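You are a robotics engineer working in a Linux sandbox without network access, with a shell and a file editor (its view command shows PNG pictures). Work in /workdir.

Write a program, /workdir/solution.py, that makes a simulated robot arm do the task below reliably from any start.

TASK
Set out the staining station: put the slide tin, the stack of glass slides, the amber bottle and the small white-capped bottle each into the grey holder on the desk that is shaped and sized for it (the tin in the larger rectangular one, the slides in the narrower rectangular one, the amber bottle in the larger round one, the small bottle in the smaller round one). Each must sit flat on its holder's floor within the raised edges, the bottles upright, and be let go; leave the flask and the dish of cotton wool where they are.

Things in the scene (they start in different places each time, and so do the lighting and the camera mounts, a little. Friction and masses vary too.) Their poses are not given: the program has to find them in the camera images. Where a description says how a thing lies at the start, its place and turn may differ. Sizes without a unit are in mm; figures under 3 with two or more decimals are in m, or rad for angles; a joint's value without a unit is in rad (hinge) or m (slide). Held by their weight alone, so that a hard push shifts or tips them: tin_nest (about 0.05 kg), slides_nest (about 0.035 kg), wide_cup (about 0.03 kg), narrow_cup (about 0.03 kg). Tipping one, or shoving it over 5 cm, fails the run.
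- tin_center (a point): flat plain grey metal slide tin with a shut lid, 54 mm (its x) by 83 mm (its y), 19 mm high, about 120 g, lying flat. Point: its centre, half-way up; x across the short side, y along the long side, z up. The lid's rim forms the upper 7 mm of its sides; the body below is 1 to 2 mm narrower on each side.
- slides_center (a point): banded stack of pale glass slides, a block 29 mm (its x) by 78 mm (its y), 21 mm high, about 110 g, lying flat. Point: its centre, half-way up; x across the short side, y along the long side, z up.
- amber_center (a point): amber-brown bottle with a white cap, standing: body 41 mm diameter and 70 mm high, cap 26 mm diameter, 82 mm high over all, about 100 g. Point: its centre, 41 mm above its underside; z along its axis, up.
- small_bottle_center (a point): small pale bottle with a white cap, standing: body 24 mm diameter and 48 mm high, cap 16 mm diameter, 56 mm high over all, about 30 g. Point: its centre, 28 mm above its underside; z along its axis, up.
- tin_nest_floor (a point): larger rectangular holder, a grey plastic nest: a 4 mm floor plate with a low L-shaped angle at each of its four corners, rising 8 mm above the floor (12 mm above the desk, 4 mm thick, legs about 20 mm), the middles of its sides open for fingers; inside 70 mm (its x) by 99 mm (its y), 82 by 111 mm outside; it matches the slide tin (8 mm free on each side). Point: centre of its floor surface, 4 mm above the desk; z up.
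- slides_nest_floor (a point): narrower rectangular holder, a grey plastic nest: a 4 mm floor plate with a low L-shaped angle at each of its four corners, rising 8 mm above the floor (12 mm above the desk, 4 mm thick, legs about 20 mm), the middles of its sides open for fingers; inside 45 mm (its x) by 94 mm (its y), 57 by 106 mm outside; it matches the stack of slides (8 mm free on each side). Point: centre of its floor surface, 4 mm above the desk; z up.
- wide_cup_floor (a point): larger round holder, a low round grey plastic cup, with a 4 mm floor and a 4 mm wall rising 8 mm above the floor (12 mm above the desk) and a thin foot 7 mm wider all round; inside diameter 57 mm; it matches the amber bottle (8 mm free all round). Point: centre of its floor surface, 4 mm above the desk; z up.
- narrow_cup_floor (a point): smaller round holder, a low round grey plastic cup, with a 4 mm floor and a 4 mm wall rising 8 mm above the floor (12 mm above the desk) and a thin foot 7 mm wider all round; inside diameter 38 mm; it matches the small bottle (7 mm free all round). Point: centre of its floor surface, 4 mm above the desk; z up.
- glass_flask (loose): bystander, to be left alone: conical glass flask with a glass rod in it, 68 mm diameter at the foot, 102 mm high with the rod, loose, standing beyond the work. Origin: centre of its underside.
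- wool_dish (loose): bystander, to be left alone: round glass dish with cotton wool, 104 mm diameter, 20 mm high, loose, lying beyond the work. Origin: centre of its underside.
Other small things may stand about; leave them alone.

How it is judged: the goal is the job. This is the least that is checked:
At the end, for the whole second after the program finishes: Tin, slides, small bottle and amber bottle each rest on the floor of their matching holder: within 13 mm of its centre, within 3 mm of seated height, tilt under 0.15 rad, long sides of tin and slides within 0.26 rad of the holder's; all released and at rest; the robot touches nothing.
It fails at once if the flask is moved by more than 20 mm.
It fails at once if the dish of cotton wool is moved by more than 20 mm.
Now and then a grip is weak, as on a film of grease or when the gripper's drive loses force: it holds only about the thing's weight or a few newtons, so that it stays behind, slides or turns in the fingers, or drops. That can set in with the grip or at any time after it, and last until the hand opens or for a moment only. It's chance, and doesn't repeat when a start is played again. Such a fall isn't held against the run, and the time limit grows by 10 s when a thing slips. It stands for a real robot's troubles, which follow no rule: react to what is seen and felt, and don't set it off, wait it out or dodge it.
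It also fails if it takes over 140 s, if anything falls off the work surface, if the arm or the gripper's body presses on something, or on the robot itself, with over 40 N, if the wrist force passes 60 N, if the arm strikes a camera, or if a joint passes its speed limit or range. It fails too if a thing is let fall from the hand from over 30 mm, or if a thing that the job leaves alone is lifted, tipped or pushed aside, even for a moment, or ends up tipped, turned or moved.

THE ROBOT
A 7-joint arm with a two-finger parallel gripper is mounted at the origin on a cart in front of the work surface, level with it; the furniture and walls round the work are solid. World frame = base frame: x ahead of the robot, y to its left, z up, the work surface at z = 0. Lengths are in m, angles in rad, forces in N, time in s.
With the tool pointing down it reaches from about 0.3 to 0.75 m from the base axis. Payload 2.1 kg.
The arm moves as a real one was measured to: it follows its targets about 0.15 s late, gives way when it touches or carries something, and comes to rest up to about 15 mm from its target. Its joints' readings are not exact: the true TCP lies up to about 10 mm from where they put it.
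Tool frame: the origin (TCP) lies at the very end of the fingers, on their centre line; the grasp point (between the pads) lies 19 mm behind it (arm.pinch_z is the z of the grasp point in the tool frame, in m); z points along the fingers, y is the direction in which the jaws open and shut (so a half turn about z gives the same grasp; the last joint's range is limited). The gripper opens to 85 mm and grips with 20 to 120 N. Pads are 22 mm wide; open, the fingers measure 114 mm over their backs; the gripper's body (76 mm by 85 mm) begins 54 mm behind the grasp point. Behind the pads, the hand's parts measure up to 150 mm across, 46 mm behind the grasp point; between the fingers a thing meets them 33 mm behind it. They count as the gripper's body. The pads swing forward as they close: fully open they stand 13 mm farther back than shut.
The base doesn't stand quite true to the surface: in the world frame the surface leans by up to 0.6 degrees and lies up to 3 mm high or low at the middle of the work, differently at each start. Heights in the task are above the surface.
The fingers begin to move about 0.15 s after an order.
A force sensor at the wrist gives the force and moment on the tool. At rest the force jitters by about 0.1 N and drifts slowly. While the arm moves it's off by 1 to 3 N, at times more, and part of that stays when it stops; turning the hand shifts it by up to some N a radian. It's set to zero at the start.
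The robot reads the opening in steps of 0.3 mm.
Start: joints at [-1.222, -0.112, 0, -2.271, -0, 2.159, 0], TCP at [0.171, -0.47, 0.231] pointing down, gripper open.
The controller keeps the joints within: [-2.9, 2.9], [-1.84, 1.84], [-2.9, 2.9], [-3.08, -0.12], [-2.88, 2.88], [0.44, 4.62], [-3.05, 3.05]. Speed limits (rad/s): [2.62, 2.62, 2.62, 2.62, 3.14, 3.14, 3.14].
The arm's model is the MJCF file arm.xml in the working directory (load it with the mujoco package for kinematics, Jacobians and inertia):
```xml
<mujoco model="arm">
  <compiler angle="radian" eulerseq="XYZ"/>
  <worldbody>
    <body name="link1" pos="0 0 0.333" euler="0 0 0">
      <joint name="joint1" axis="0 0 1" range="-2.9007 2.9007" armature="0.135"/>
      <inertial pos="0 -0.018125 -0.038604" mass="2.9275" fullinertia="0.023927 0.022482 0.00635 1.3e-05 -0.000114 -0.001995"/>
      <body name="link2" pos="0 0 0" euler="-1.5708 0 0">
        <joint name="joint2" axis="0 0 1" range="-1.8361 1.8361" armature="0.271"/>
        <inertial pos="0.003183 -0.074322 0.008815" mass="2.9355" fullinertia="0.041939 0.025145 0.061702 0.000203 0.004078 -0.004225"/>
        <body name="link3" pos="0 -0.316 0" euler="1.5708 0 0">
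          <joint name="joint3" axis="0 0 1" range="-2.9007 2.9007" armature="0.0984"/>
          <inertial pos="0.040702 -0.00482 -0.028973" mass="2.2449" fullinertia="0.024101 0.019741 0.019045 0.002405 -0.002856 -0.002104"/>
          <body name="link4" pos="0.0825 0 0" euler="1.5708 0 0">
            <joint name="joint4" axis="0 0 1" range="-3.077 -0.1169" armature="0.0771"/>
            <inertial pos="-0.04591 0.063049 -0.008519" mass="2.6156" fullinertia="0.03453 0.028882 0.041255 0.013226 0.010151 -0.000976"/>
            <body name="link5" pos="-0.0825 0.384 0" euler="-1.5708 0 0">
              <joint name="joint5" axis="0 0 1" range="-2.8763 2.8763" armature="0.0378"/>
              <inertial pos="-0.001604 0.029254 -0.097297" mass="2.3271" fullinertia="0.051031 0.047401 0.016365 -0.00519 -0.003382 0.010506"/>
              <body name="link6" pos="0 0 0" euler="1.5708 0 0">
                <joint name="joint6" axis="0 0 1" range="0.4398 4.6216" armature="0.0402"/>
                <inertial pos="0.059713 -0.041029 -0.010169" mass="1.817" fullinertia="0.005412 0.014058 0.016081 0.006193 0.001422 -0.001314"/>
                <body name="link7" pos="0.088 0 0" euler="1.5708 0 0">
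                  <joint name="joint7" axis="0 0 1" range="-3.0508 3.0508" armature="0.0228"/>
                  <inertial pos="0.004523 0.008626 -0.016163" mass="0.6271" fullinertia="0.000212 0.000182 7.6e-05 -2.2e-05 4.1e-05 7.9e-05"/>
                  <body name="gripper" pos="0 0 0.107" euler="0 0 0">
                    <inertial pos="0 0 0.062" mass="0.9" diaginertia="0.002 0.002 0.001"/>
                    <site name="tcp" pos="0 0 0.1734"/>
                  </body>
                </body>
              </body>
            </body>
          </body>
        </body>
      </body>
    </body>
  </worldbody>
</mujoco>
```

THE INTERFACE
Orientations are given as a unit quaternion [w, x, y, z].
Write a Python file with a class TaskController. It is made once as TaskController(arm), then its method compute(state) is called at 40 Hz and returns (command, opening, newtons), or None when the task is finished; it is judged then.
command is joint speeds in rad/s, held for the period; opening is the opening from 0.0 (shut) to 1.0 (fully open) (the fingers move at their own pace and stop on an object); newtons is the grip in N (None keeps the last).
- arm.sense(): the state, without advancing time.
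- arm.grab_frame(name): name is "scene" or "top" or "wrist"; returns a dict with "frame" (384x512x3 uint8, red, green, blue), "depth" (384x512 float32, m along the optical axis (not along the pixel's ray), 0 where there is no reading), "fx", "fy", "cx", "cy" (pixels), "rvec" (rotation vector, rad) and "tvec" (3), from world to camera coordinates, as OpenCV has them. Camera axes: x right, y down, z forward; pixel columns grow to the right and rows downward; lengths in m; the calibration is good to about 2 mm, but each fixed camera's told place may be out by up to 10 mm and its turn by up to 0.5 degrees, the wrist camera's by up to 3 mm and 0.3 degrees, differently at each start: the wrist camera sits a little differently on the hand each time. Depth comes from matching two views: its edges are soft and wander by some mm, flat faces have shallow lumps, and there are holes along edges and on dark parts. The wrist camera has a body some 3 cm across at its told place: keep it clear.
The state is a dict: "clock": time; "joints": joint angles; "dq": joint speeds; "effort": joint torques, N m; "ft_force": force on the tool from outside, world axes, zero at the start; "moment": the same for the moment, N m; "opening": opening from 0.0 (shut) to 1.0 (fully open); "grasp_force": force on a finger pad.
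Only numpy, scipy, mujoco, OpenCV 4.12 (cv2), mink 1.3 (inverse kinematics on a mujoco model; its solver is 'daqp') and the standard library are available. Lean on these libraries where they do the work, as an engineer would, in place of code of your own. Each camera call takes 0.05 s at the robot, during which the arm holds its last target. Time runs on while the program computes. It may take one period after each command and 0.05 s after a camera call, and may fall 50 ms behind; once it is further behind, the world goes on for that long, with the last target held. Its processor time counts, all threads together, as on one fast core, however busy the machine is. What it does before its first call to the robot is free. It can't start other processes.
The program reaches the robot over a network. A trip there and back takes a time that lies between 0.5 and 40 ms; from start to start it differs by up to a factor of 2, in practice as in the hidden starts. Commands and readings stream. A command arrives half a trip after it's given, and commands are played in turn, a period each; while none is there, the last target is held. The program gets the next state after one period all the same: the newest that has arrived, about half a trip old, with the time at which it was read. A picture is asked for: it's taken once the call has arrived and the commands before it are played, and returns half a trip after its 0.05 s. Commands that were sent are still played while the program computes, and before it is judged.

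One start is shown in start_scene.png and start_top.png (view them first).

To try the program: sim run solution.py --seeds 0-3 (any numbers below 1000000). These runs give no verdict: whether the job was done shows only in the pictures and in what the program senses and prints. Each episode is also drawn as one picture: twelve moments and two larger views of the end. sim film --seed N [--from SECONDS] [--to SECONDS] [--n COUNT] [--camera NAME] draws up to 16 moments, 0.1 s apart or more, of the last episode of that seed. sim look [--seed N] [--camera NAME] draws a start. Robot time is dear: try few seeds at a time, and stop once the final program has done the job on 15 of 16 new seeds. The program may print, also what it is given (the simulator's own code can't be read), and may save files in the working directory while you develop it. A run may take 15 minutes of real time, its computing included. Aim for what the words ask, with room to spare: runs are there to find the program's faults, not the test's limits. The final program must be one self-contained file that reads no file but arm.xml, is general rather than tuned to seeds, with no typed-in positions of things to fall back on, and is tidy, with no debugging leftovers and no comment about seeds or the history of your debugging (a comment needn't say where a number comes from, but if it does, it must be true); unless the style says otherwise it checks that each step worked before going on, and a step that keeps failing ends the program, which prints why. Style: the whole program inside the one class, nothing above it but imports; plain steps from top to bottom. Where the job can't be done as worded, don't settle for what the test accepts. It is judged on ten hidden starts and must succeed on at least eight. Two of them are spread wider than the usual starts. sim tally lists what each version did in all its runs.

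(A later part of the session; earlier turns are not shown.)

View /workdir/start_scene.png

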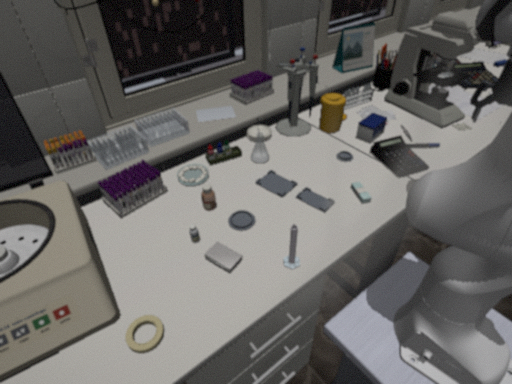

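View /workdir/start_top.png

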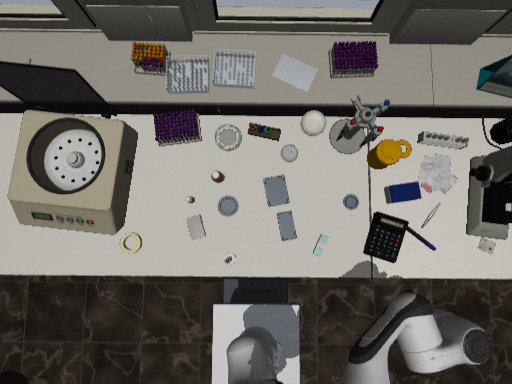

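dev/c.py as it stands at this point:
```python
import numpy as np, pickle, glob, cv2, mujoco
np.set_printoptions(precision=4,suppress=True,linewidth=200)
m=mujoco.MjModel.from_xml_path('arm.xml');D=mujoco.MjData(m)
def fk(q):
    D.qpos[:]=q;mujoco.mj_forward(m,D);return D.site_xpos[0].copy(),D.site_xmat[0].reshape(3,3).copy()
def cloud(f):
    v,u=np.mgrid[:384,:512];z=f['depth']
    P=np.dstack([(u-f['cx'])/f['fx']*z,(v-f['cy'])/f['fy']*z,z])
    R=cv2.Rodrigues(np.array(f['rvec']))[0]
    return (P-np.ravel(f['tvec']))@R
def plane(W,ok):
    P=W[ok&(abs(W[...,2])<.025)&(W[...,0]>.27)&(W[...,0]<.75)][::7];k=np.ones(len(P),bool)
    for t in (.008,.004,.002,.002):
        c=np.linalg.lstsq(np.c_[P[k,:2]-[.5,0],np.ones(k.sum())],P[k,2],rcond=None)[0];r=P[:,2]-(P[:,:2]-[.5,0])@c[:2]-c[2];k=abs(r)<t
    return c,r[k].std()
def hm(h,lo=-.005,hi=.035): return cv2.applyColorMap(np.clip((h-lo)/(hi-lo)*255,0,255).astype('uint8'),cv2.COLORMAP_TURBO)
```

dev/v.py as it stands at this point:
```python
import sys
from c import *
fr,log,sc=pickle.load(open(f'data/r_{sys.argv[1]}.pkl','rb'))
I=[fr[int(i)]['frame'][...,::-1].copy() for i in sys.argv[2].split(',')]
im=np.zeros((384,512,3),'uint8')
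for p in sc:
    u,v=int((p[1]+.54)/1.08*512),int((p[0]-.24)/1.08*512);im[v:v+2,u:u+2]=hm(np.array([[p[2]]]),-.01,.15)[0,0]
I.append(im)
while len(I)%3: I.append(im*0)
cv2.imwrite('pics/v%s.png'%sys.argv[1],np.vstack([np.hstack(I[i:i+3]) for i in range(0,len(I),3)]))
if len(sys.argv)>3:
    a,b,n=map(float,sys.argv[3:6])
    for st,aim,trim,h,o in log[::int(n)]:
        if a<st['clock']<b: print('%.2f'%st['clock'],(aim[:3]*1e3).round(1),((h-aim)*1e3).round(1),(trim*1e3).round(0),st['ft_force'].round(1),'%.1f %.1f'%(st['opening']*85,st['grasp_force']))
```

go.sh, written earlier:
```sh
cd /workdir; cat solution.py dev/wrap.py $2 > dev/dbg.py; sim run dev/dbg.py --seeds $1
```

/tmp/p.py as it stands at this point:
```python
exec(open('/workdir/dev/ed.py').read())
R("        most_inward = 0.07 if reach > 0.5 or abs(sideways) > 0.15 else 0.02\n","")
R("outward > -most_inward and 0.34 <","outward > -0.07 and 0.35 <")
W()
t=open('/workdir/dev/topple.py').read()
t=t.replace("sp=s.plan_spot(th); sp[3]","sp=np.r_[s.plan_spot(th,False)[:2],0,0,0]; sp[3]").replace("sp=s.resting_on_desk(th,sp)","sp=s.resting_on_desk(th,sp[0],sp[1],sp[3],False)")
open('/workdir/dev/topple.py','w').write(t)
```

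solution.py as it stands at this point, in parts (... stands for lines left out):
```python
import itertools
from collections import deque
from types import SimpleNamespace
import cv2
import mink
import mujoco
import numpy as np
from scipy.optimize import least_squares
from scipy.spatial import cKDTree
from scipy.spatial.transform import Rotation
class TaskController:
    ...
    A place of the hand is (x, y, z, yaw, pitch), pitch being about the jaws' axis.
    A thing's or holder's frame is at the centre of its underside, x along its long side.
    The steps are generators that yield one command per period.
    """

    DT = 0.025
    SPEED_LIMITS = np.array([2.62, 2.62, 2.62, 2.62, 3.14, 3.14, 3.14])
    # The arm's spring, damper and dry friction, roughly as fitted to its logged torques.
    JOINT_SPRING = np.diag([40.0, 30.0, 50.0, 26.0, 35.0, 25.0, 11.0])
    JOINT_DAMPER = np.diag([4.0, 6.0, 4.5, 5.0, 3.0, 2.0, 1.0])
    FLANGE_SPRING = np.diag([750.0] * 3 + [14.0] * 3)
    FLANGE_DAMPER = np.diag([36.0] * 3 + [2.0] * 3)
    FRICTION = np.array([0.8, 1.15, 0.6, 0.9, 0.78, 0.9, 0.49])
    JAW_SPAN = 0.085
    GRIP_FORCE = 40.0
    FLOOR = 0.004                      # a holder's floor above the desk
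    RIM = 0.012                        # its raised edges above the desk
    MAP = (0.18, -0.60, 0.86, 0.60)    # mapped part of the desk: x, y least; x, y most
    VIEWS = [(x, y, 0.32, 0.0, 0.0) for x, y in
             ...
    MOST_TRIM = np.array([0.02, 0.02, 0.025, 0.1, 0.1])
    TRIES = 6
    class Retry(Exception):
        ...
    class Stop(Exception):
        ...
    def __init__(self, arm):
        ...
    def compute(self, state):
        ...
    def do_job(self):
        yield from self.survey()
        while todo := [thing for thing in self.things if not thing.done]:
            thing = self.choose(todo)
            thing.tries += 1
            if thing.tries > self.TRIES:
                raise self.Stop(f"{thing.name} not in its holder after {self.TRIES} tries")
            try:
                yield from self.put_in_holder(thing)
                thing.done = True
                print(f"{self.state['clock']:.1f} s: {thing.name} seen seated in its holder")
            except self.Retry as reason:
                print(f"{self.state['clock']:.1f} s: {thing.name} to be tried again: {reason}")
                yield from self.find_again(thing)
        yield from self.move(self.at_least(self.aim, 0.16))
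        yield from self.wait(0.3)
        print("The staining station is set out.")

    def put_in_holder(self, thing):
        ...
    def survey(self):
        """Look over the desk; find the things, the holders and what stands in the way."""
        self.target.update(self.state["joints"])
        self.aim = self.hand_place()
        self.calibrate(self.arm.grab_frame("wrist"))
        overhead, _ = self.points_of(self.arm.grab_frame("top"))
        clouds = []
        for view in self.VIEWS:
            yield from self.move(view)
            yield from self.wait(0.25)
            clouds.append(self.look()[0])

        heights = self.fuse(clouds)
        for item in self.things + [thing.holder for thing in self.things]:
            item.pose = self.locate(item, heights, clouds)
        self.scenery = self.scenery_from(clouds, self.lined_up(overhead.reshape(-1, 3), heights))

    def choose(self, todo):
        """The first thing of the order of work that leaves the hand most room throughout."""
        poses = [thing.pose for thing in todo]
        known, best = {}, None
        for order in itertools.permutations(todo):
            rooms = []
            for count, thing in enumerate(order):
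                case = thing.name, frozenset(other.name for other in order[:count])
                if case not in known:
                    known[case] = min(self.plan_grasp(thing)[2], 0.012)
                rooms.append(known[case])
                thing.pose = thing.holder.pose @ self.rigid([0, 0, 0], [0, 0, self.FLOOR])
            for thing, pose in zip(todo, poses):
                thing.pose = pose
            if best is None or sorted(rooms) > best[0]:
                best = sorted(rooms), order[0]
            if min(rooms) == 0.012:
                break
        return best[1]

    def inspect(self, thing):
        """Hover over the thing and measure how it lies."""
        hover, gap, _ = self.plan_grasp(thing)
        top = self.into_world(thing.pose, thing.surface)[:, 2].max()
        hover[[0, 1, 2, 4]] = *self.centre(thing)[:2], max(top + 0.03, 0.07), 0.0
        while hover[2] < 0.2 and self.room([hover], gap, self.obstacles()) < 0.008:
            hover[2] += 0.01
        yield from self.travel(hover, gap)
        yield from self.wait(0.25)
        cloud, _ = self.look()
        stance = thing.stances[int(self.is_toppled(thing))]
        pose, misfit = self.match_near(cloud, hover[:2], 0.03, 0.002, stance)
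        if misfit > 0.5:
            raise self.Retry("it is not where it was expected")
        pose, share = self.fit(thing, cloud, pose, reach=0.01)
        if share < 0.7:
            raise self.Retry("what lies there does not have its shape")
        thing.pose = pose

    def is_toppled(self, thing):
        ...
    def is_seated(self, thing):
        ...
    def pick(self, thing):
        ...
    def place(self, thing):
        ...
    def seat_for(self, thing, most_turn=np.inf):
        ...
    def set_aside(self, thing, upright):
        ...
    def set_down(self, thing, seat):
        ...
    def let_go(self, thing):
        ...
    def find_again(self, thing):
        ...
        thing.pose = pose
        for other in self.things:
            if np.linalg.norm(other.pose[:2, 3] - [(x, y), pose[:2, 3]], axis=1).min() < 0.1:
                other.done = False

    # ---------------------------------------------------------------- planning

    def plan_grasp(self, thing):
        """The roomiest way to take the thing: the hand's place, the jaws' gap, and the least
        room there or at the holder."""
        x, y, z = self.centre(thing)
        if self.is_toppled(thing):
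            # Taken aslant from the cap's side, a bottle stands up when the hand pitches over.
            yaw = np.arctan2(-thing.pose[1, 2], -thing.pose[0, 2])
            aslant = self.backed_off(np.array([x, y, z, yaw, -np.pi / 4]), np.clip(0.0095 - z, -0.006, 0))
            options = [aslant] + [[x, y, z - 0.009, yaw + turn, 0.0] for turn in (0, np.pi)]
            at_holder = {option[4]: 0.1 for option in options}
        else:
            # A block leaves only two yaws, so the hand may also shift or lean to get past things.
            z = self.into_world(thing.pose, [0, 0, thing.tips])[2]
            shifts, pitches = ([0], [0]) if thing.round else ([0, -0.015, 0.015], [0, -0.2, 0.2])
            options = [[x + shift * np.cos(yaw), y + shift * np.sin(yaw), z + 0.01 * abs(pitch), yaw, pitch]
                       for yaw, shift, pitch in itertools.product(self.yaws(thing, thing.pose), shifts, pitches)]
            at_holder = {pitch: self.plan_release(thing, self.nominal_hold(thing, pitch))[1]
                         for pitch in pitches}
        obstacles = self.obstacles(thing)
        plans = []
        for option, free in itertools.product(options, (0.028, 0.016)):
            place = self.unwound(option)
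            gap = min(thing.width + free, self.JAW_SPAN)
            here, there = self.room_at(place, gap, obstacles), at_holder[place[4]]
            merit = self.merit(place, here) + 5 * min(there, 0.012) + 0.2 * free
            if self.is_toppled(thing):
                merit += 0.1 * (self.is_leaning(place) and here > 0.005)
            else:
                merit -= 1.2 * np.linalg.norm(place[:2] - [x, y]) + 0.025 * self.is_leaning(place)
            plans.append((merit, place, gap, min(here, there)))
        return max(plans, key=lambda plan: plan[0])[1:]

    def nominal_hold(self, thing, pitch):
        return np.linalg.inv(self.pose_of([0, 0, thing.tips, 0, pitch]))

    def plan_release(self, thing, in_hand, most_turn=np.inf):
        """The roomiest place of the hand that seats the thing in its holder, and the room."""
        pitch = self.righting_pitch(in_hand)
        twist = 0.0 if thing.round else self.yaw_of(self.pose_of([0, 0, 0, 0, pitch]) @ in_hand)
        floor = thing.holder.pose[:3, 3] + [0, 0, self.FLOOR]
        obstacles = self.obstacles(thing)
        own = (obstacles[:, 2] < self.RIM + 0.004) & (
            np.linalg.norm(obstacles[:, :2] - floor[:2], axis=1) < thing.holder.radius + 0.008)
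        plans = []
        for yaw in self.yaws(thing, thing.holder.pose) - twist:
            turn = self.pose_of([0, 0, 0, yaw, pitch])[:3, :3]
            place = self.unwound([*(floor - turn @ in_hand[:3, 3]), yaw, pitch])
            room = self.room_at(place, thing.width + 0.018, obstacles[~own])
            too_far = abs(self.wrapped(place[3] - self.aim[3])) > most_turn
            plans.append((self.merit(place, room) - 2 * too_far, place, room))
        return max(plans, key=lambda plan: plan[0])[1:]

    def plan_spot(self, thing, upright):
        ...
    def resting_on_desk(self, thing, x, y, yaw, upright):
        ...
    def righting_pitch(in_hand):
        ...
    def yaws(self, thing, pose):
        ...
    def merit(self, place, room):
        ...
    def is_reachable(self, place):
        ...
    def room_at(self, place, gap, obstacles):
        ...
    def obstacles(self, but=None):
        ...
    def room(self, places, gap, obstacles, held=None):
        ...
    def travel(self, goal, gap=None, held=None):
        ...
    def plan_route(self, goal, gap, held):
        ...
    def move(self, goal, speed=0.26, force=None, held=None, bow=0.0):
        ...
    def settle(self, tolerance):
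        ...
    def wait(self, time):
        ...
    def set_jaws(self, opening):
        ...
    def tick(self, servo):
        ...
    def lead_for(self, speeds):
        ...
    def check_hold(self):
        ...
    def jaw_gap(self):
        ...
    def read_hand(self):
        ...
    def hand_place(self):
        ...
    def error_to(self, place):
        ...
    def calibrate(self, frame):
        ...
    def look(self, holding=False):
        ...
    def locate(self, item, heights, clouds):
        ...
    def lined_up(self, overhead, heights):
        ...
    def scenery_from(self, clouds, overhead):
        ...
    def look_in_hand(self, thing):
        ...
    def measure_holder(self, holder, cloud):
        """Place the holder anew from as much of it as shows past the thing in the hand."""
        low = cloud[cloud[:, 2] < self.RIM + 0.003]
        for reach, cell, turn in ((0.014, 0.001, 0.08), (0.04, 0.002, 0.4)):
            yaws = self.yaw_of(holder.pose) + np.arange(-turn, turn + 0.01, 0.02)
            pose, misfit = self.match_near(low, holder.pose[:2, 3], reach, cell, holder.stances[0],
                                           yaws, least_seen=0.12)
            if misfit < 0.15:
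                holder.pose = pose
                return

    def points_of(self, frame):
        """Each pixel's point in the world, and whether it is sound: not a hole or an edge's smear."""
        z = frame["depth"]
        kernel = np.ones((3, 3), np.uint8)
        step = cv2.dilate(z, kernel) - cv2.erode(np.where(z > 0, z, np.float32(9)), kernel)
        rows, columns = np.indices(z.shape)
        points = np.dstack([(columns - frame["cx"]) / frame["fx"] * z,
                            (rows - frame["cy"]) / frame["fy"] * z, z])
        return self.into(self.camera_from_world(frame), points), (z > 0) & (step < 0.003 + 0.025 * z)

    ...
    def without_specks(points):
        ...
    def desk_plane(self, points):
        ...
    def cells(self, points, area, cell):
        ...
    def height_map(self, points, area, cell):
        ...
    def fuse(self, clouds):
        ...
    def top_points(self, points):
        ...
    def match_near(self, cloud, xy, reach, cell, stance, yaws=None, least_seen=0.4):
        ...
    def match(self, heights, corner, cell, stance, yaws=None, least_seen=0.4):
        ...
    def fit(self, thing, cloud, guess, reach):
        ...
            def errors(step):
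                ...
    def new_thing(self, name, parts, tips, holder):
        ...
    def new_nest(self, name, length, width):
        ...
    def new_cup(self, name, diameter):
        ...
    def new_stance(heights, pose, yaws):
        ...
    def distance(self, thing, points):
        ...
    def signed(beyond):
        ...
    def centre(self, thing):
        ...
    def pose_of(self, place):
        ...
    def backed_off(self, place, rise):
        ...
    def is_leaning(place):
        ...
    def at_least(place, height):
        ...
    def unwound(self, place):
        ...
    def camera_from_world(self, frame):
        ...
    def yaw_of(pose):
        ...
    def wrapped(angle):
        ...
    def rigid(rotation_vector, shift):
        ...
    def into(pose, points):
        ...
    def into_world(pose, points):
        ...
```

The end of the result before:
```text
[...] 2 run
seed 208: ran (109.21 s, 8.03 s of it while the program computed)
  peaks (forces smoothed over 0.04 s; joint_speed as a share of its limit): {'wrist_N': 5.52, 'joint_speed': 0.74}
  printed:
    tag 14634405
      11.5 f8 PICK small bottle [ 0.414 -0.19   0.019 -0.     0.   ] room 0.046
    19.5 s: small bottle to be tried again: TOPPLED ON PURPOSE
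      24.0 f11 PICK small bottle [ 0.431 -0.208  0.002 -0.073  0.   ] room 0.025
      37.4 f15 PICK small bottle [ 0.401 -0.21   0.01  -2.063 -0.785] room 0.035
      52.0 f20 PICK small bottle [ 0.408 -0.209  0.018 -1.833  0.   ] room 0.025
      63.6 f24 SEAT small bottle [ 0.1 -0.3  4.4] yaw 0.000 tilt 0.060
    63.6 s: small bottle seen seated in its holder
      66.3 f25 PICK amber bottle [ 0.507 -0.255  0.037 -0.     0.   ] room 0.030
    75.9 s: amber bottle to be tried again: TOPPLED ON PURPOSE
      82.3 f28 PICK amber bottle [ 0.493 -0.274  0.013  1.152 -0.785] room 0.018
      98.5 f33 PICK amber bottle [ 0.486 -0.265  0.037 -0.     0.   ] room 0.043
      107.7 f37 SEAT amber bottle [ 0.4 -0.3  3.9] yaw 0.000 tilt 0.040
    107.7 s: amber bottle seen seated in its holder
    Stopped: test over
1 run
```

```bash
cd /workdir; cat > /tmp/p.py <<'E'
exec(open('/workdir/dev/ed.py').read())
R('''            options = [[x + shift * np.cos(yaw), y + shift * np.sin(yaw), z + 0.01 * abs(pitch), yaw, pitch]
                       for yaw, shift, pitch in itertools.product(self.yaws(thing, thing.pose), shifts, pitches)]
''','''            ways = itertools.product(self.yaws(thing, thing.pose), shifts, pitches)
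            options = [[x + shift * np.cos(yaw), y + shift * np.sin(yaw), z + 0.01 * abs(pitch), yaw, pitch]
                       for yaw, shift, pitch in ways]
''')
R("    # The arm's spring, damper and dry friction, roughly as fitted to its logged torques.\n","    # An approximate model of the arm's springs, dampers and dry friction, for feed-forward.\n")
R("not in its holder after {self.TRIES} tries\")","not in its holder after {self.TRIES} tries\")")
W()
E
python /tmp/p.py; awk 'length>110' solution.py; rm -f data/r_*; sim run solution.py --seeds 300-307 | grep -v -E "printed|drawn"
```

```text
seed 300: ran (68.42 s, 4.26 s of it while the program computed)
  peaks (forces smoothed over 0.04 s; joint_speed as a share of its limit): {'wrist_N': 8.72, 'joint_speed': 0.57}
    23.8 s: tin seen seated in its holder
    40.6 s: slides seen seated in its holder
    53.5 s: small bottle seen seated in its holder
    66.2 s: amber bottle seen seated in its holder
    The staining station is set out.
seed 301: ran (60.08 s, 3.7 s of it while the program computed)
  peaks (forces smoothed over 0.04 s; joint_speed as a share of its limit): {'wrist_N': 8.54, 'joint_speed': 0.61}
    22.5 s: tin seen seated in its holder
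    35.1 s: slides seen seated in its holder
    46.7 s: small bottle seen seated in its holder
    57.9 s: amber bottle seen seated in its holder
    The staining station is set out.
seed 302: ran (62.05 s, 3.16 s of it while the program computed)
  peaks (forces smoothed over 0.04 s; joint_speed as a share of its limit): {'wrist_N': 6.21, 'joint_speed': 0.6}
    22.6 s: tin seen seated in its holder
    34.9 s: slides seen seated in its holder
    46.7 s: small bottle seen seated in its holder
    59.9 s: amber bottle seen seated in its holder
    The staining station is set out.
seed 303: ran (65.43 s, 3.49 s of it while the program computed)
  peaks (forces smoothed over 0.04 s; joint_speed as a share of its limit): {'wrist_N': 9.23, 'joint_speed': 0.6}
    23.6 s: tin seen seated in its holder
    37.4 s: slides seen seated in its holder
    50.2 s: small bottle seen seated in its holder
    63.3 s: amber bottle seen seated in its holder
    The staining station is set out.
seed 304: ran (65.08 s, 3.77 s of it while the program computed)
  peaks (forces smoothed over 0.04 s; joint_speed as a share of its limit): {'wrist_N': 8.87, 'joint_speed': 0.66}
    22.3 s: tin seen seated in its holder
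    34.0 s: slides seen seated in its holder
    47.8 s: small bottle seen seated in its holder
    62.9 s: amber bottle seen seated in its holder
    The staining station is set out.
seed 305: ran (58.58 s, 14.98 s of it while the program computed)
  peaks (forces smoothed over 0.04 s; joint_speed as a share of its limit): {'wrist_N': 9.73, 'joint_speed': 0.58}
    24.4 s: tin seen seated in its holder
    29.8 s: slides to be tried again: there is no room for the hand round it or its holder
    34.6 s: slides to be tried again: there is no room for the hand round it or its holder
    39.5 s: slides to be tried again: there is no room for the hand round it or its holder
    44.4 s: slides to be tried again: there is no room for the hand round it or its holder
    49.2 s: slides to be tried again: there is no room for the hand round it or its holder
    54.1 s: slides to be tried again: there is no room for the hand round it or its holder
    Stopped: slides not in its holder after 6 tries
seed 306: ran (68.23 s, 4.92 s of it while the program computed)
  peaks (forces smoothed over 0.04 s; joint_speed as a share of its limit): {'wrist_N': 7.26, 'joint_speed': 0.55}
    24.2 s: tin seen seated in its holder
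    37.9 s: slides seen seated in its holder
    52.9 s: small bottle seen seated in its holder
    66.0 s: amber bottle seen seated in its holder
    The staining station is set out.
seed 307: ran (64.4 s, 3.83 s of it while the program computed)
  peaks (forces smoothed over 0.04 s; joint_speed as a share of its limit): {'wrist_N': 8.61, 'joint_speed': 0.58}
    24.4 s: tin seen seated in its holder
    38.2 s: slides seen seated in its holder
    50.5 s: small bottle seen seated in its holder
    62.2 s: amber bottle seen seated in its holder
    The staining station is set out.
8 run
```

```bash
cd /workdir; cat > dev/surv.py <<'E'
    def choose(s,todo): raise s.Stop('survey only')
E
bash dev/go.sh 305 dev/surv.py | grep tag; cat > dev/t2.py <<'E'
import sys,time;sys.path.insert(0,'.')
from c import *
from solution import TaskController as T
class A:
    def grab_frame(s,n): return s.f
a=A();t=T(a)
def L(f): a.f=f;t.state=f['st'];return t.look()
fn=sorted(glob.glob('data/r_*'))[-1]
fr,_,t.scenery=pickle.load(open(fn,'rb'))
t.state=fr[0]['st'];t.calibrate(fr[0]);cl=[L(f)[0] for f in fr[2:8]];H=t.fuse(cl);t.aim=np.zeros(5)
for it in t.things+[x.holder for x in t.things]: it.pose=t.locate(it,H,cl);print(it.name,it.pose[:2,3],t.yaw_of(it.pose))
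th=t.things[1];print(t.plan_grasp(th))
for P in (th.pose,th.holder.pose):
  for yaw in t.yaws(th,P):
    for pitch in (0,-.2,.2):
        pl=t.unwound([*P[:2,3],.005,yaw,pitch]);gp=.045
        o=t.obstacles(th);o=o[(np.linalg.norm(o[:,:2]-pl[:2],axis=1)<.2)&(o[:,2]>.016)];d=[t.room([pl],gp,x[None]) for x in o];x=o[np.argmin(d)]
        print(pl,t.is_reachable(pl),round(min(d),4),'obst',x,'tool',t.into(t.pose_of(pl),x))
import os;os.system(f'python dev/v.py {fn[7:15]} 1,2,4,5,7;cp pics/v{fn[7:15]}.png pics/e.png')
E
python dev/t2.py
```

View /workdir/pics/e.png

```text
    tag 47725906
tin [ 0.384 -0.27 ] 1.3089969389957472
slides [0.594 0.399] 3.010692959690218
small bottle [0.498 0.342] 0.0
amber bottle [0.591 0.132] 0.0
tin nest [ 0.423 -0.108] 0.0
slides nest [ 0.612 -0.021] 0.0
narrow cup [ 0.606 -0.114] 0.0
wide cup [ 0.627 -0.297] 0.0
(array([ 0.594 ,  0.399 ,  0.003 , -0.1309,  0.    ]), 0.0552, np.float64(-0.0027729268573819937))
[0.594  0.399  0.005  3.0107 0.    ] True -0.0028 obst [0.6    0.464  0.0886] tool [ 0.0025  0.0652 -0.0836]
[ 0.594   0.399   0.005   3.0107 -0.2   ] False -0.0031 obst [0.628 0.46  0.101] tool [-0.0062  0.0649 -0.0992]
[0.594  0.399  0.005  3.0107 0.2   ] True -0.0059 obst [0.576  0.464  0.0835] tool [ 0.0102  0.0621 -0.0822]
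[ 0.594   0.399   0.005  -0.1309  0.    ] True -0.0028 obst [0.6    0.464  0.0886] tool [-0.0025 -0.0652 -0.0836]
[ 0.594   0.399   0.005  -0.1309 -0.2   ] True -0.0059 obst [0.576  0.464  0.0835] tool [-0.0102 -0.0621 -0.0822]
[ 0.594   0.399   0.005  -0.1309  0.2   ] False -0.0031 obst [0.628 0.46  0.101] tool [ 0.0062 -0.0649 -0.0992]
[ 0.612 -0.021  0.005  0.     0.   ] True 0.0672 obst [0.591  0.1115 0.056 ] tool [-0.021  -0.1325 -0.051 ]
[ 0.612 -0.021  0.005  0.    -0.2  ] True 0.0664 obst [0.591  0.1115 0.056 ] tool [-0.0104 -0.1325 -0.0542]
[ 0.612 -0.021  0.005  0.     0.2  ] True 0.0693 obst [0.595  0.1119 0.056 ] tool [-0.0268 -0.1329 -0.0466]
[ 0.612  -0.021   0.005  -3.1416  0.    ] False 0.0672 obst [0.591  0.1115 0.056 ] tool [ 0.021   0.1325 -0.051 ]
[ 0.612  -0.021   0.005  -3.1416 -0.2   ] False 0.0693 obst [0.595  0.1119 0.056 ] tool [ 0.0268  0.1329 -0.0466]
[ 0.612  -0.021   0.005  -3.1416  0.2   ] False 0.0664 obst [0.591  0.1115 0.056 ] tool [ 0.0104  0.1325 -0.0542]
```

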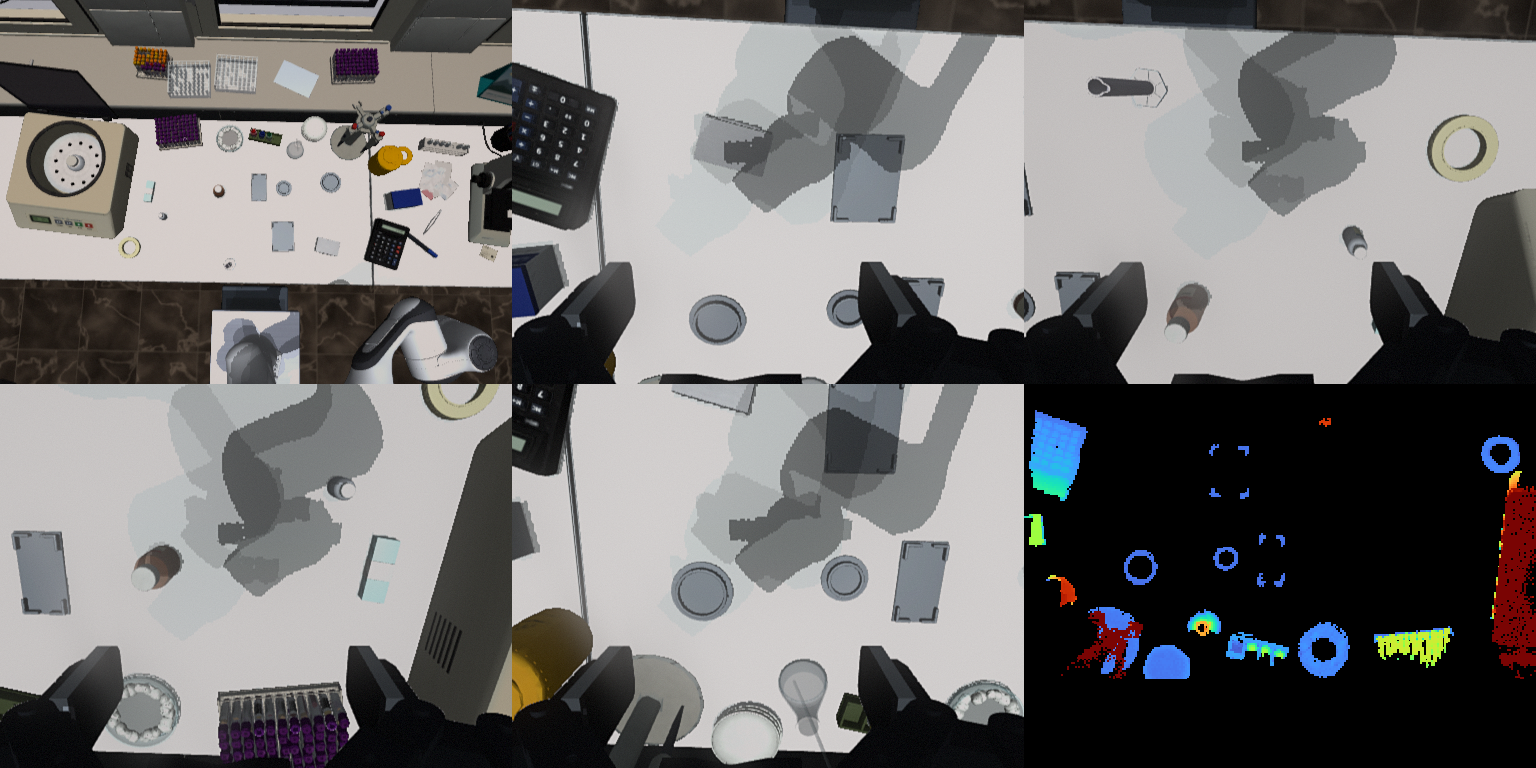

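```bash
cd /workdir; cat > /tmp/p.py <<'E'
exec(open('/workdir/dev/ed.py').read())
B("    def plan_grasp","    def plan_release",'''    def plan_grasp(self, thing):
        """The roomiest way to take the thing: the hand's place, the jaws' gap, and the least
        room there or at the holder."""
        toppled = self.is_toppled(thing)
        options = self.toppled_grasps(thing) if toppled else self.upright_grasps(thing)
        obstacles = self.obstacles(thing)
        at_holder, plans = {}, []
        for option, gap in options:
            place, pitch = self.unwound(option), option[4]
            if pitch not in at_holder:
                hold = np.linalg.inv(self.pose_of([0, 0, thing.tips, 0, pitch]))
                at_holder[pitch] = 0.1 if toppled else self.plan_release(thing, hold)[1]
            here = self.room_at(place, gap, obstacles)
            merit = self.merit(place, here) + 5 * min(at_holder[pitch], 0.012)
            merit += 0.2 * min(gap - thing.width, 0.028)
            if toppled:
                merit += 0.1 * (self.is_leaning(place) and here > 0.005)
            else:
                off_centre = np.linalg.norm(place[:2] - self.centre(thing)[:2])
                merit -= 1.2 * off_centre + 0.025 * self.is_leaning(place)
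            plans.append((merit, place, gap, min(here, at_holder[pitch])))
        return max(plans, key=lambda plan: plan[0])[1:]

    def upright_grasps(self, thing):
        """Places and gaps to choose from. A block leaves only two yaws, so to get past things
        the hand may also lean, shift along it, or stand to one side and draw it in on closing."""
        centre = self.centre(thing)
        height = self.into_world(thing.pose, [0, 0, thing.tips])[2]
        usual, narrow, wide = np.minimum(thing.width + np.array([0.028, 0.016, 0.042]), self.JAW_SPAN)
        pitches, shifts = [0], [(0, 0, usual), (0, 0, narrow)]
        if not thing.round:
            aside = (wide - thing.width) / 2 - 0.007
            pitches += [-0.2, 0.2]
            shifts += [(-0.015, 0, narrow), (0.015, 0, narrow), (0, -aside, wide), (0, aside, wide)]
        for yaw, pitch, (x, y, gap) in itertools.product(self.yaws(thing, thing.pose), pitches, shifts):
            spot = self.into_world(self.rigid([0, 0, yaw], centre), [x, y, 0])
            yield [*spot[:2], height + 0.01 * abs(pitch), yaw, pitch], gap

    def toppled_grasps(self, thing):
        """Places and gaps to choose from. Taken aslant from the cap's side, a bottle stands up
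        when the hand pitches over; taken from above, it can only be turned."""
        x, y, z = self.centre(thing)
        yaw = np.arctan2(-thing.pose[1, 2], -thing.pose[0, 2])
        aslant = self.backed_off(np.array([x, y, z, yaw, -np.pi / 4]), np.clip(0.0095 - z, -0.006, 0))
        from_above = [[x, y, z - 0.009, yaw + turn, 0.0] for turn in (0, np.pi)]
        return itertools.product([aslant] + from_above, (thing.width + 0.028, thing.width + 0.016))

''')
R("hover[[0, 1, 2, 4]] = *self.centre(thing)[:2], max(top + 0.03, 0.07), 0.0","hover[2], hover[4] = max(top + 0.03, 0.07), 0.0")
R("self.match_near(cloud, hover[:2], 0.03","self.match_near(cloud, self.centre(thing)[:2], 0.03")
R('''not have its shape")
        thing.pose = pose
''','''not have its shape")
        self.note_close_look(thing, pose)
''')
R("                holder.pose = pose\n","                self.note_close_look(holder, pose)\n")
R('''    def points_of(''','''    def note_close_look(self, item, pose):
        """Take the item's pose from close by. The survey errs alike for things near each other,
        so what is known only from the survey is shifted along."""
        shift = (pose[:3, 3] - item.pose[:3, 3]) * [1, 1, 0]
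        if item.from_survey and np.linalg.norm(shift) < 0.015:
            self.scenery += shift
            for other in self.items:
                other.pose[:3, 3] += shift * other.from_survey
        item.pose, item.from_survey = pose, False

    def points_of(''')
R('''        for item in self.things + [thing.holder for thing in self.things]:
            item.pose = self.locate(item, heights, clouds)
''','''        for item in self.items:
            item.pose, item.from_survey = self.locate(item, heights, clouds), True
''')
R('''        ]

        model =''','''        ]
        self.items = self.things + [thing.holder for thing in self.things]

        model =''')
R('''        thing.pose = pose
        for other in self.things:''','''        thing.pose, thing.from_survey = pose, False
        for other in self.things:''')
W()
E
python /tmp/p.py; awk 'length>110' solution.py; bash dev/go.sh 305,204 | grep -v -E "touch|route|drawn" | cut -c1-140 | grep -E "seed|peaks|PICK|SEAT|near|slides|s: |The|Stop|Error"
```

```text
seed 305: ran (74.63 s, 8.56 s of it while the program computed)
  peaks (forces smoothed over 0.04 s; joint_speed as a share of its limit): {'wrist_N': 9.7, 'joint_speed': 0.59}
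      15.0 f8 near [3. 1.] yaw 1.31 mf 0.010
      15.0 f8 PICK tin [ 3.870e-01 -2.680e-01  1.000e-03 -1.801e+00  0.000e+00] room 0.100
      20.8 f10 near [-1.  4.] yaw 0.00 mf 0.016
      24.7 f12 near [ 1. -3.] yaw 0.00 mf 0.091
      24.7 f12 SEAT tin [ 1.3 -1.8  4.3] yaw -0.004 tilt 0.000
    24.7 s: tin seen seated in its holder
      30.0 f13 near [-8.  0.] yaw 3.01 mf 0.059
      30.0 f13 fit slides share 1.00 d [-0.7  0.3 -0.8] [ 0.   -0.   -0.03] z -0.8 tilt 0.003 gap 69.2
      30.0 f13 PICK slides [ 0.587  0.391  0.002 -0.161  0.   ] room 0.009
      33.9 f14 fit slides share 1.00 d [ 0.3  1.2 -0.1] [-0.01  0.   -0.01] z 18.1 tilt 0.010 gap 27.5
      38.7 f15 fit slides share 1.00 d [ 0.1 -0.4 -0. ] [ 0.   -0.    0.01] z 36.7 tilt 0.016 gap 27.5
      38.7 f15 near [3. 4.] yaw -0.02 mf 0.026
      41.0 f16 fit slides share 1.00 d [-0.   0.3  0.1] [-0.   -0.    0.01] z 3.7 tilt 0.005 gap 27.5
      42.9 f17 near [ 0. -0.] yaw 0.00 mf 0.132
      42.9 f17 fit slides share 1.00 d [-0.1  0.1  3.2] [0.01 0.   0.01] z 3.2 tilt 0.006 gap 55.3
      42.9 f17 SEAT slides [ 0.5 -0.2  3.2] yaw 0.026 tilt 0.006
    42.9 s: slides seen seated in its holder
      45.9 f18 near [-2. -4.] yaw 0.00 mf 0.011
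      45.9 f18 PICK small bottle [ 0.494  0.347  0.018 -0.     0.   ] room 0.040
      53.3 f20 near [7. 2.] yaw 0.00 mf 0.026
      58.4 f22 near [ 0. -2.] yaw 0.00 mf 0.050
      58.4 f22 SEAT small bottle [ 0.4 -1.8  4.4] yaw 0.000 tilt 0.057
    58.4 s: small bottle seen seated in its holder
      60.3 f23 near [-4.  0.] yaw 0.00 mf 0.016
      60.3 f23 PICK amber bottle [0.59  0.138 0.037 0.262 0.   ] room 0.030
      68.0 f25 near [5. 1.] yaw 0.00 mf 0.027
      72.4 f27 near [-2. -2.] yaw 0.00 mf 0.022
      72.4 f27 SEAT amber bottle [-0.5 -0.9  3.7] yaw 0.000 tilt 0.047
    72.4 s: amber bottle seen seated in its holder
    The staining station is set out.
seed 204: ran (63.02 s, 4.03 s of it while the program computed)
  peaks (forces smoothed over 0.04 s; joint_speed as a share of its limit): {'wrist_N': 8.79, 'joint_speed': 0.58}
      12.0 f8 near [1. 5.] yaw 2.49 mf 0.018
      12.0 f8 PICK tin [ 0.641 -0.073  0.001 -0.624  0.   ] room 0.038
      17.3 f10 near [0. 1.] yaw 2.95 mf 0.024
      22.1 f12 near [1. 1.] yaw 2.88 mf 0.110
      22.1 f12 SEAT tin [-0.1 -1.   4.5] yaw -0.001 tilt 0.001
    22.1 s: tin seen seated in its holder
      24.3 f13 near [-4.  4.] yaw 1.31 mf 0.045
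      24.3 f13 fit slides share 1.00 d [-1.6  0.5 -0.8] [ 0.   -0.    0.02] z -0.8 tilt 0.003 gap 69.2
      24.3 f13 PICK slides [0.674 0.222 0.002 1.324 0.   ] room 0.022
      27.9 f14 fit slides share 1.00 d [ 0.9  0.6 -0. ] [-0.02 -0.    0.  ] z 17.3 tilt 0.003 gap 27.5
      30.8 f15 fit slides share 1.00 d [-0.  -0.3 -0. ] [ 0.01  0.   -0.  ] z 32.2 tilt 0.012 gap 27.5
      30.8 f15 near [ 1. -1.] yaw 2.99 mf 0.016
      33.5 f16 fit slides share 1.00 d [ 0.1 -0.   0. ] [-0.01 -0.    0.  ] z 3.4 tilt 0.020 gap 27.5
      35.3 f17 near [ 0. -2.] yaw 3.01 mf 0.137
      35.3 f17 fit slides share 0.99 d [ 0.2 -0.3  3.2] [ 0.    0.   -0.03] z 3.2 tilt 0.004 gap 55.3
      35.3 f17 SEAT slides [0.2 1.5 3.2] yaw -0.007 tilt 0.004
    35.3 s: slides seen seated in its holder
      38.4 f18 near [10. -2.] yaw 0.00 mf 0.023
      38.4 f18 PICK small bottle [ 0.552 -0.274  0.018 -0.262  0.   ] room 0.043
      43.8 f20 near [-1. -5.] yaw 0.00 mf 0.028
      47.7 f22 near [-2.  2.] yaw 0.00 mf 0.065
      47.7 f22 SEAT small bottle [1.  1.1 4.3] yaw 0.000 tilt 0.057
    47.7 s: small bottle seen seated in its holder
      49.4 f23 near [-2.  2.] yaw 0.00 mf 0.012
      49.4 f23 PICK amber bottle [ 0.417 -0.213  0.037 -0.524  0.   ] room 0.047
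      56.3 f25 near [-6.  4.] yaw 0.00 mf 0.022
      60.8 f27 near [ 0. -2.] yaw 0.00 mf 0.020
      60.8 f27 SEAT amber bottle [ 0.3 -0.7  3.9] yaw 0.000 tilt 0.044
    60.8 s: amber bottle seen seated in its holder
    The staining station is set out.
```

```bash
cd /workdir; rm -f data/r_*; sim run solution.py --seeds 400-407 | grep -v -E "printed|drawn|seen seated"
```

```text
seed 400: ran (68.82 s, 5.84 s of it while the program computed)
  peaks (forces smoothed over 0.04 s; joint_speed as a share of its limit): {'wrist_N': 8.92, 'joint_speed': 0.6}
    The staining station is set out.
seed 401: ran (70.19 s, 3.39 s of it while the program computed)
  peaks (forces smoothed over 0.04 s; joint_speed as a share of its limit): {'wrist_N': 8.4, 'joint_speed': 0.57}
    The staining station is set out.
seed 402: ran (65.96 s, 3.71 s of it while the program computed)
  peaks (forces smoothed over 0.04 s; joint_speed as a share of its limit): {'wrist_N': 7.7, 'joint_speed': 0.61}
    The staining station is set out.
seed 403: ran (70.64 s, 2.84 s of it while the program computed)
  peaks (forces smoothed over 0.04 s; joint_speed as a share of its limit): {'wrist_N': 8.69, 'joint_speed': 0.61}
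    53.2 s: amber bottle to be tried again: it slid in the fingers
    The staining station is set out.
seed 404: ran (50.93 s, 11.48 s of it while the program computed)
  peaks (forces smoothed over 0.04 s; joint_speed as a share of its limit): {'wrist_N': 9.23, 'joint_speed': 0.39}
    25.4 s: slides to be tried again: there is no room for the hand round it or its holder
    29.8 s: slides to be tried again: there is no room for the hand round it or its holder
    34.0 s: slides to be tried again: there is no room for the hand round it or its holder
    38.2 s: slides to be tried again: there is no room for the hand round it or its holder
    42.5 s: slides to be tried again: there is no room for the hand round it or its holder
    46.8 s: slides to be tried again: there is no room for the hand round it or its holder
    Stopped: slides not in its holder after 6 tries
seed 405: ran (67.78 s, 3.17 s of it while the program computed)
  peaks (forces smoothed over 0.04 s; joint_speed as a share of its limit): {'wrist_N': 8.74, 'joint_speed': 0.61}
    16.7 s: tin to be tried again: it fell from the hand
    The staining station is set out.
seed 406: ran (56.43 s, 15.2 s of it while the program computed)
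  peaks (forces smoothed over 0.04 s; joint_speed as a share of its limit): {'wrist_N': 5.98, 'joint_speed': 0.58}
    28.3 s: tin to be tried again: there is no room for the hand round it or its holder
    33.1 s: tin to be tried again: there is no room for the hand round it or its holder
    37.9 s: tin to be tried again: there is no room for the hand round it or its holder
    42.5 s: tin to be tried again: there is no room for the hand round it or its holder
    47.2 s: tin to be tried again: there is no room for the hand round it or its holder
    51.9 s: tin to be tried again: there is no room for the hand round it or its holder
    Stopped: tin not in its holder after 6 tries
seed 407: ran (61.47 s, 2.98 s of it while the program computed)
  peaks (forces smoothed over 0.04 s; joint_speed as a share of its limit): {'wrist_N': 8.12, 'joint_speed': 0.54}
    The staining station is set out.
8 run
```

```bash
cd /workdir; bash dev/go.sh 404,406 dev/surv.py | grep -E "tag|ran"; cat > dev/t2.py <<'E'
import sys,time;sys.path.insert(0,'.')
from c import *
from solution import TaskController as T
class A:
    def grab_frame(s,n): return s.f
a=A();t=T(a)
def L(f): a.f=f;t.state=f['st'];return t.look()
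import os;I=[]
for fn in sorted(glob.glob('data/r_*')):
  fr,_,t.scenery=pickle.load(open(fn,'rb'));print(fn)
  t.state=fr[0]['st'];t.calibrate(fr[0]);cl=[L(f)[0] for f in fr[2:8]];H=t.fuse(cl);t.aim=np.zeros(5)
  for it in t.items: it.pose=t.locate(it,H,cl);print(it.name,it.pose[:2,3],t.yaw_of(it.pose))
  for th in t.things[:2]:
   print(th.name,t.plan_grasp(th))
   if t.plan_grasp(th)[2]>.012: continue
   for P in (th.pose,th.holder.pose):
    for yaw in t.yaws(th,P):
     for pitch in (0,-.2,.2):
        pl=t.unwound([*P[:2,3],.005,yaw,pitch]);gp=th.width+.018
        o=t.obstacles(th);o=o[(np.linalg.norm(o[:,:2]-pl[:2],axis=1)<.2)&(o[:,2]>.016)];d=[t.room([pl],gp,x[None]) for x in o];x=o[np.argmin(d)]
        print(pl,t.is_reachable(pl),round(min(d),4),round(t.room_at(pl,gp,o),4),'obst',x,'tool',t.into(t.pose_of(pl),x))
  os.system(f'python dev/v.py {fn[7:15]} 1,5,6,7,3');I.append(cv2.imread(f'pics/v{fn[7:15]}.png'))
cv2.imwrite('pics/e.png',np.vstack(I))
E
python dev/t2.py
```

View /workdir/pics/e.png

```text
seed 404: ran (11.65 s, 1.24 s of it while the program computed)
    tag 85299245
seed 406: ran (11.46 s, 1.12 s of it while the program computed)
    tag 85291085
data/r_85291085.pkl
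tin [ 0.504 -0.009] 1.0471975511965976
slides [0.543 0.201] 0.0
small bottle [0.642 0.033] 0.0
amber bottle [0.405 0.309] 0.0
tin nest [0.54  0.108] 0.0
slides nest [0.537 0.093] 3.0543261909900767
narrow cup [ 0.612 -0.354] 0.0
wide cup [ 0.51  -0.213] 0.0
tin (array([ 0.504 , -0.009 ,  0.001 ,  1.0472,  0.    ]), np.float64(0.082), np.float64(0.02840000000000014))
slides (array([0.543, 0.201, 0.003, 0.   , 0.   ]), np.float64(0.0432), np.float64(0.024226855855670387))
data/r_85299245.pkl
tin [ 0.51  -0.174] 0.2617993877991494
slides [ 0.504 -0.03 ] 0.5235987755982988
small bottle [ 0.615 -0.264] 0.0
amber bottle [0.396 0.333] 0.0
tin nest [ 0.384 -0.234] 0.0
slides nest [0.534 0.405] 0.0
narrow cup [0.558 0.102] 0.0
wide cup [0.708 0.081] 0.0
tin (array([ 0.51  , -0.174 ,  0.001 ,  0.2618,  0.    ]), np.float64(0.082), np.float64(0.0506177964352092))
slides (array([ 0.504 , -0.03  ,  0.003 ,  0.5236,  0.    ]), np.float64(0.0552), np.float64(-0.0010000000000000703))
[ 0.504  -0.03    0.005   0.5236  0.    ] True 0.0615 0.0615 obst [ 0.5301 -0.1407  0.019 ] tool [-0.0328  0.1089 -0.014 ]
[ 0.504  -0.03    0.005   0.5236 -0.2   ] True 0.0576 0.0576 obst [ 0.5223 -0.1427  0.019 ] tool [-0.0369  0.1068 -0.0218]
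[ 0.504  -0.03    0.005   0.5236  0.2   ] True 0.065 0.065 obst [ 0.5378 -0.1386  0.019 ] tool [-0.0273  0.1109 -0.0087]
[ 0.504 -0.03   0.005 -2.618  0.   ] True 0.0615 0.0615 obst [ 0.5301 -0.1407  0.019 ] tool [ 0.0328 -0.1089 -0.014 ]
[ 0.504 -0.03   0.005 -2.618 -0.2  ] False 0.065 -0.1 obst [ 0.5378 -0.1386  0.019 ] tool [ 0.0273 -0.1109 -0.0087]
[ 0.504 -0.03   0.005 -2.618  0.2  ] False 0.0576 -0.1 obst [ 0.5223 -0.1427  0.019 ] tool [ 0.0369 -0.1068 -0.0218]
[0.534 0.405 0.005 0.    0.   ] True -0.001 -0.001 obst [0.536  0.472  0.0879] tool [ 0.002  -0.067  -0.0829]
[ 0.534  0.405  0.005  0.    -0.2  ] True -0.001 -0.001 obst [0.536  0.472  0.0879] tool [ 0.0184 -0.067  -0.0809]
[0.534 0.405 0.005 0.    0.2  ] True -0.005 -0.005 obst [0.56   0.468  0.1213] tool [ 0.0024 -0.063  -0.1192]
[0.534  0.405  0.005  3.1416 0.    ] True -0.001 -0.001 obst [0.536  0.472  0.0879] tool [-0.002   0.067  -0.0829]
[ 0.534   0.405   0.005   3.1416 -0.2   ] True -0.005 -0.005 obst [0.56   0.468  0.1213] tool [-0.0024  0.063  -0.1192]
[0.534  0.405  0.005  3.1416 0.2   ] True -0.001 -0.001 obst [0.536  0.472  0.0879] tool [-0.0184  0.067  -0.0809]
```

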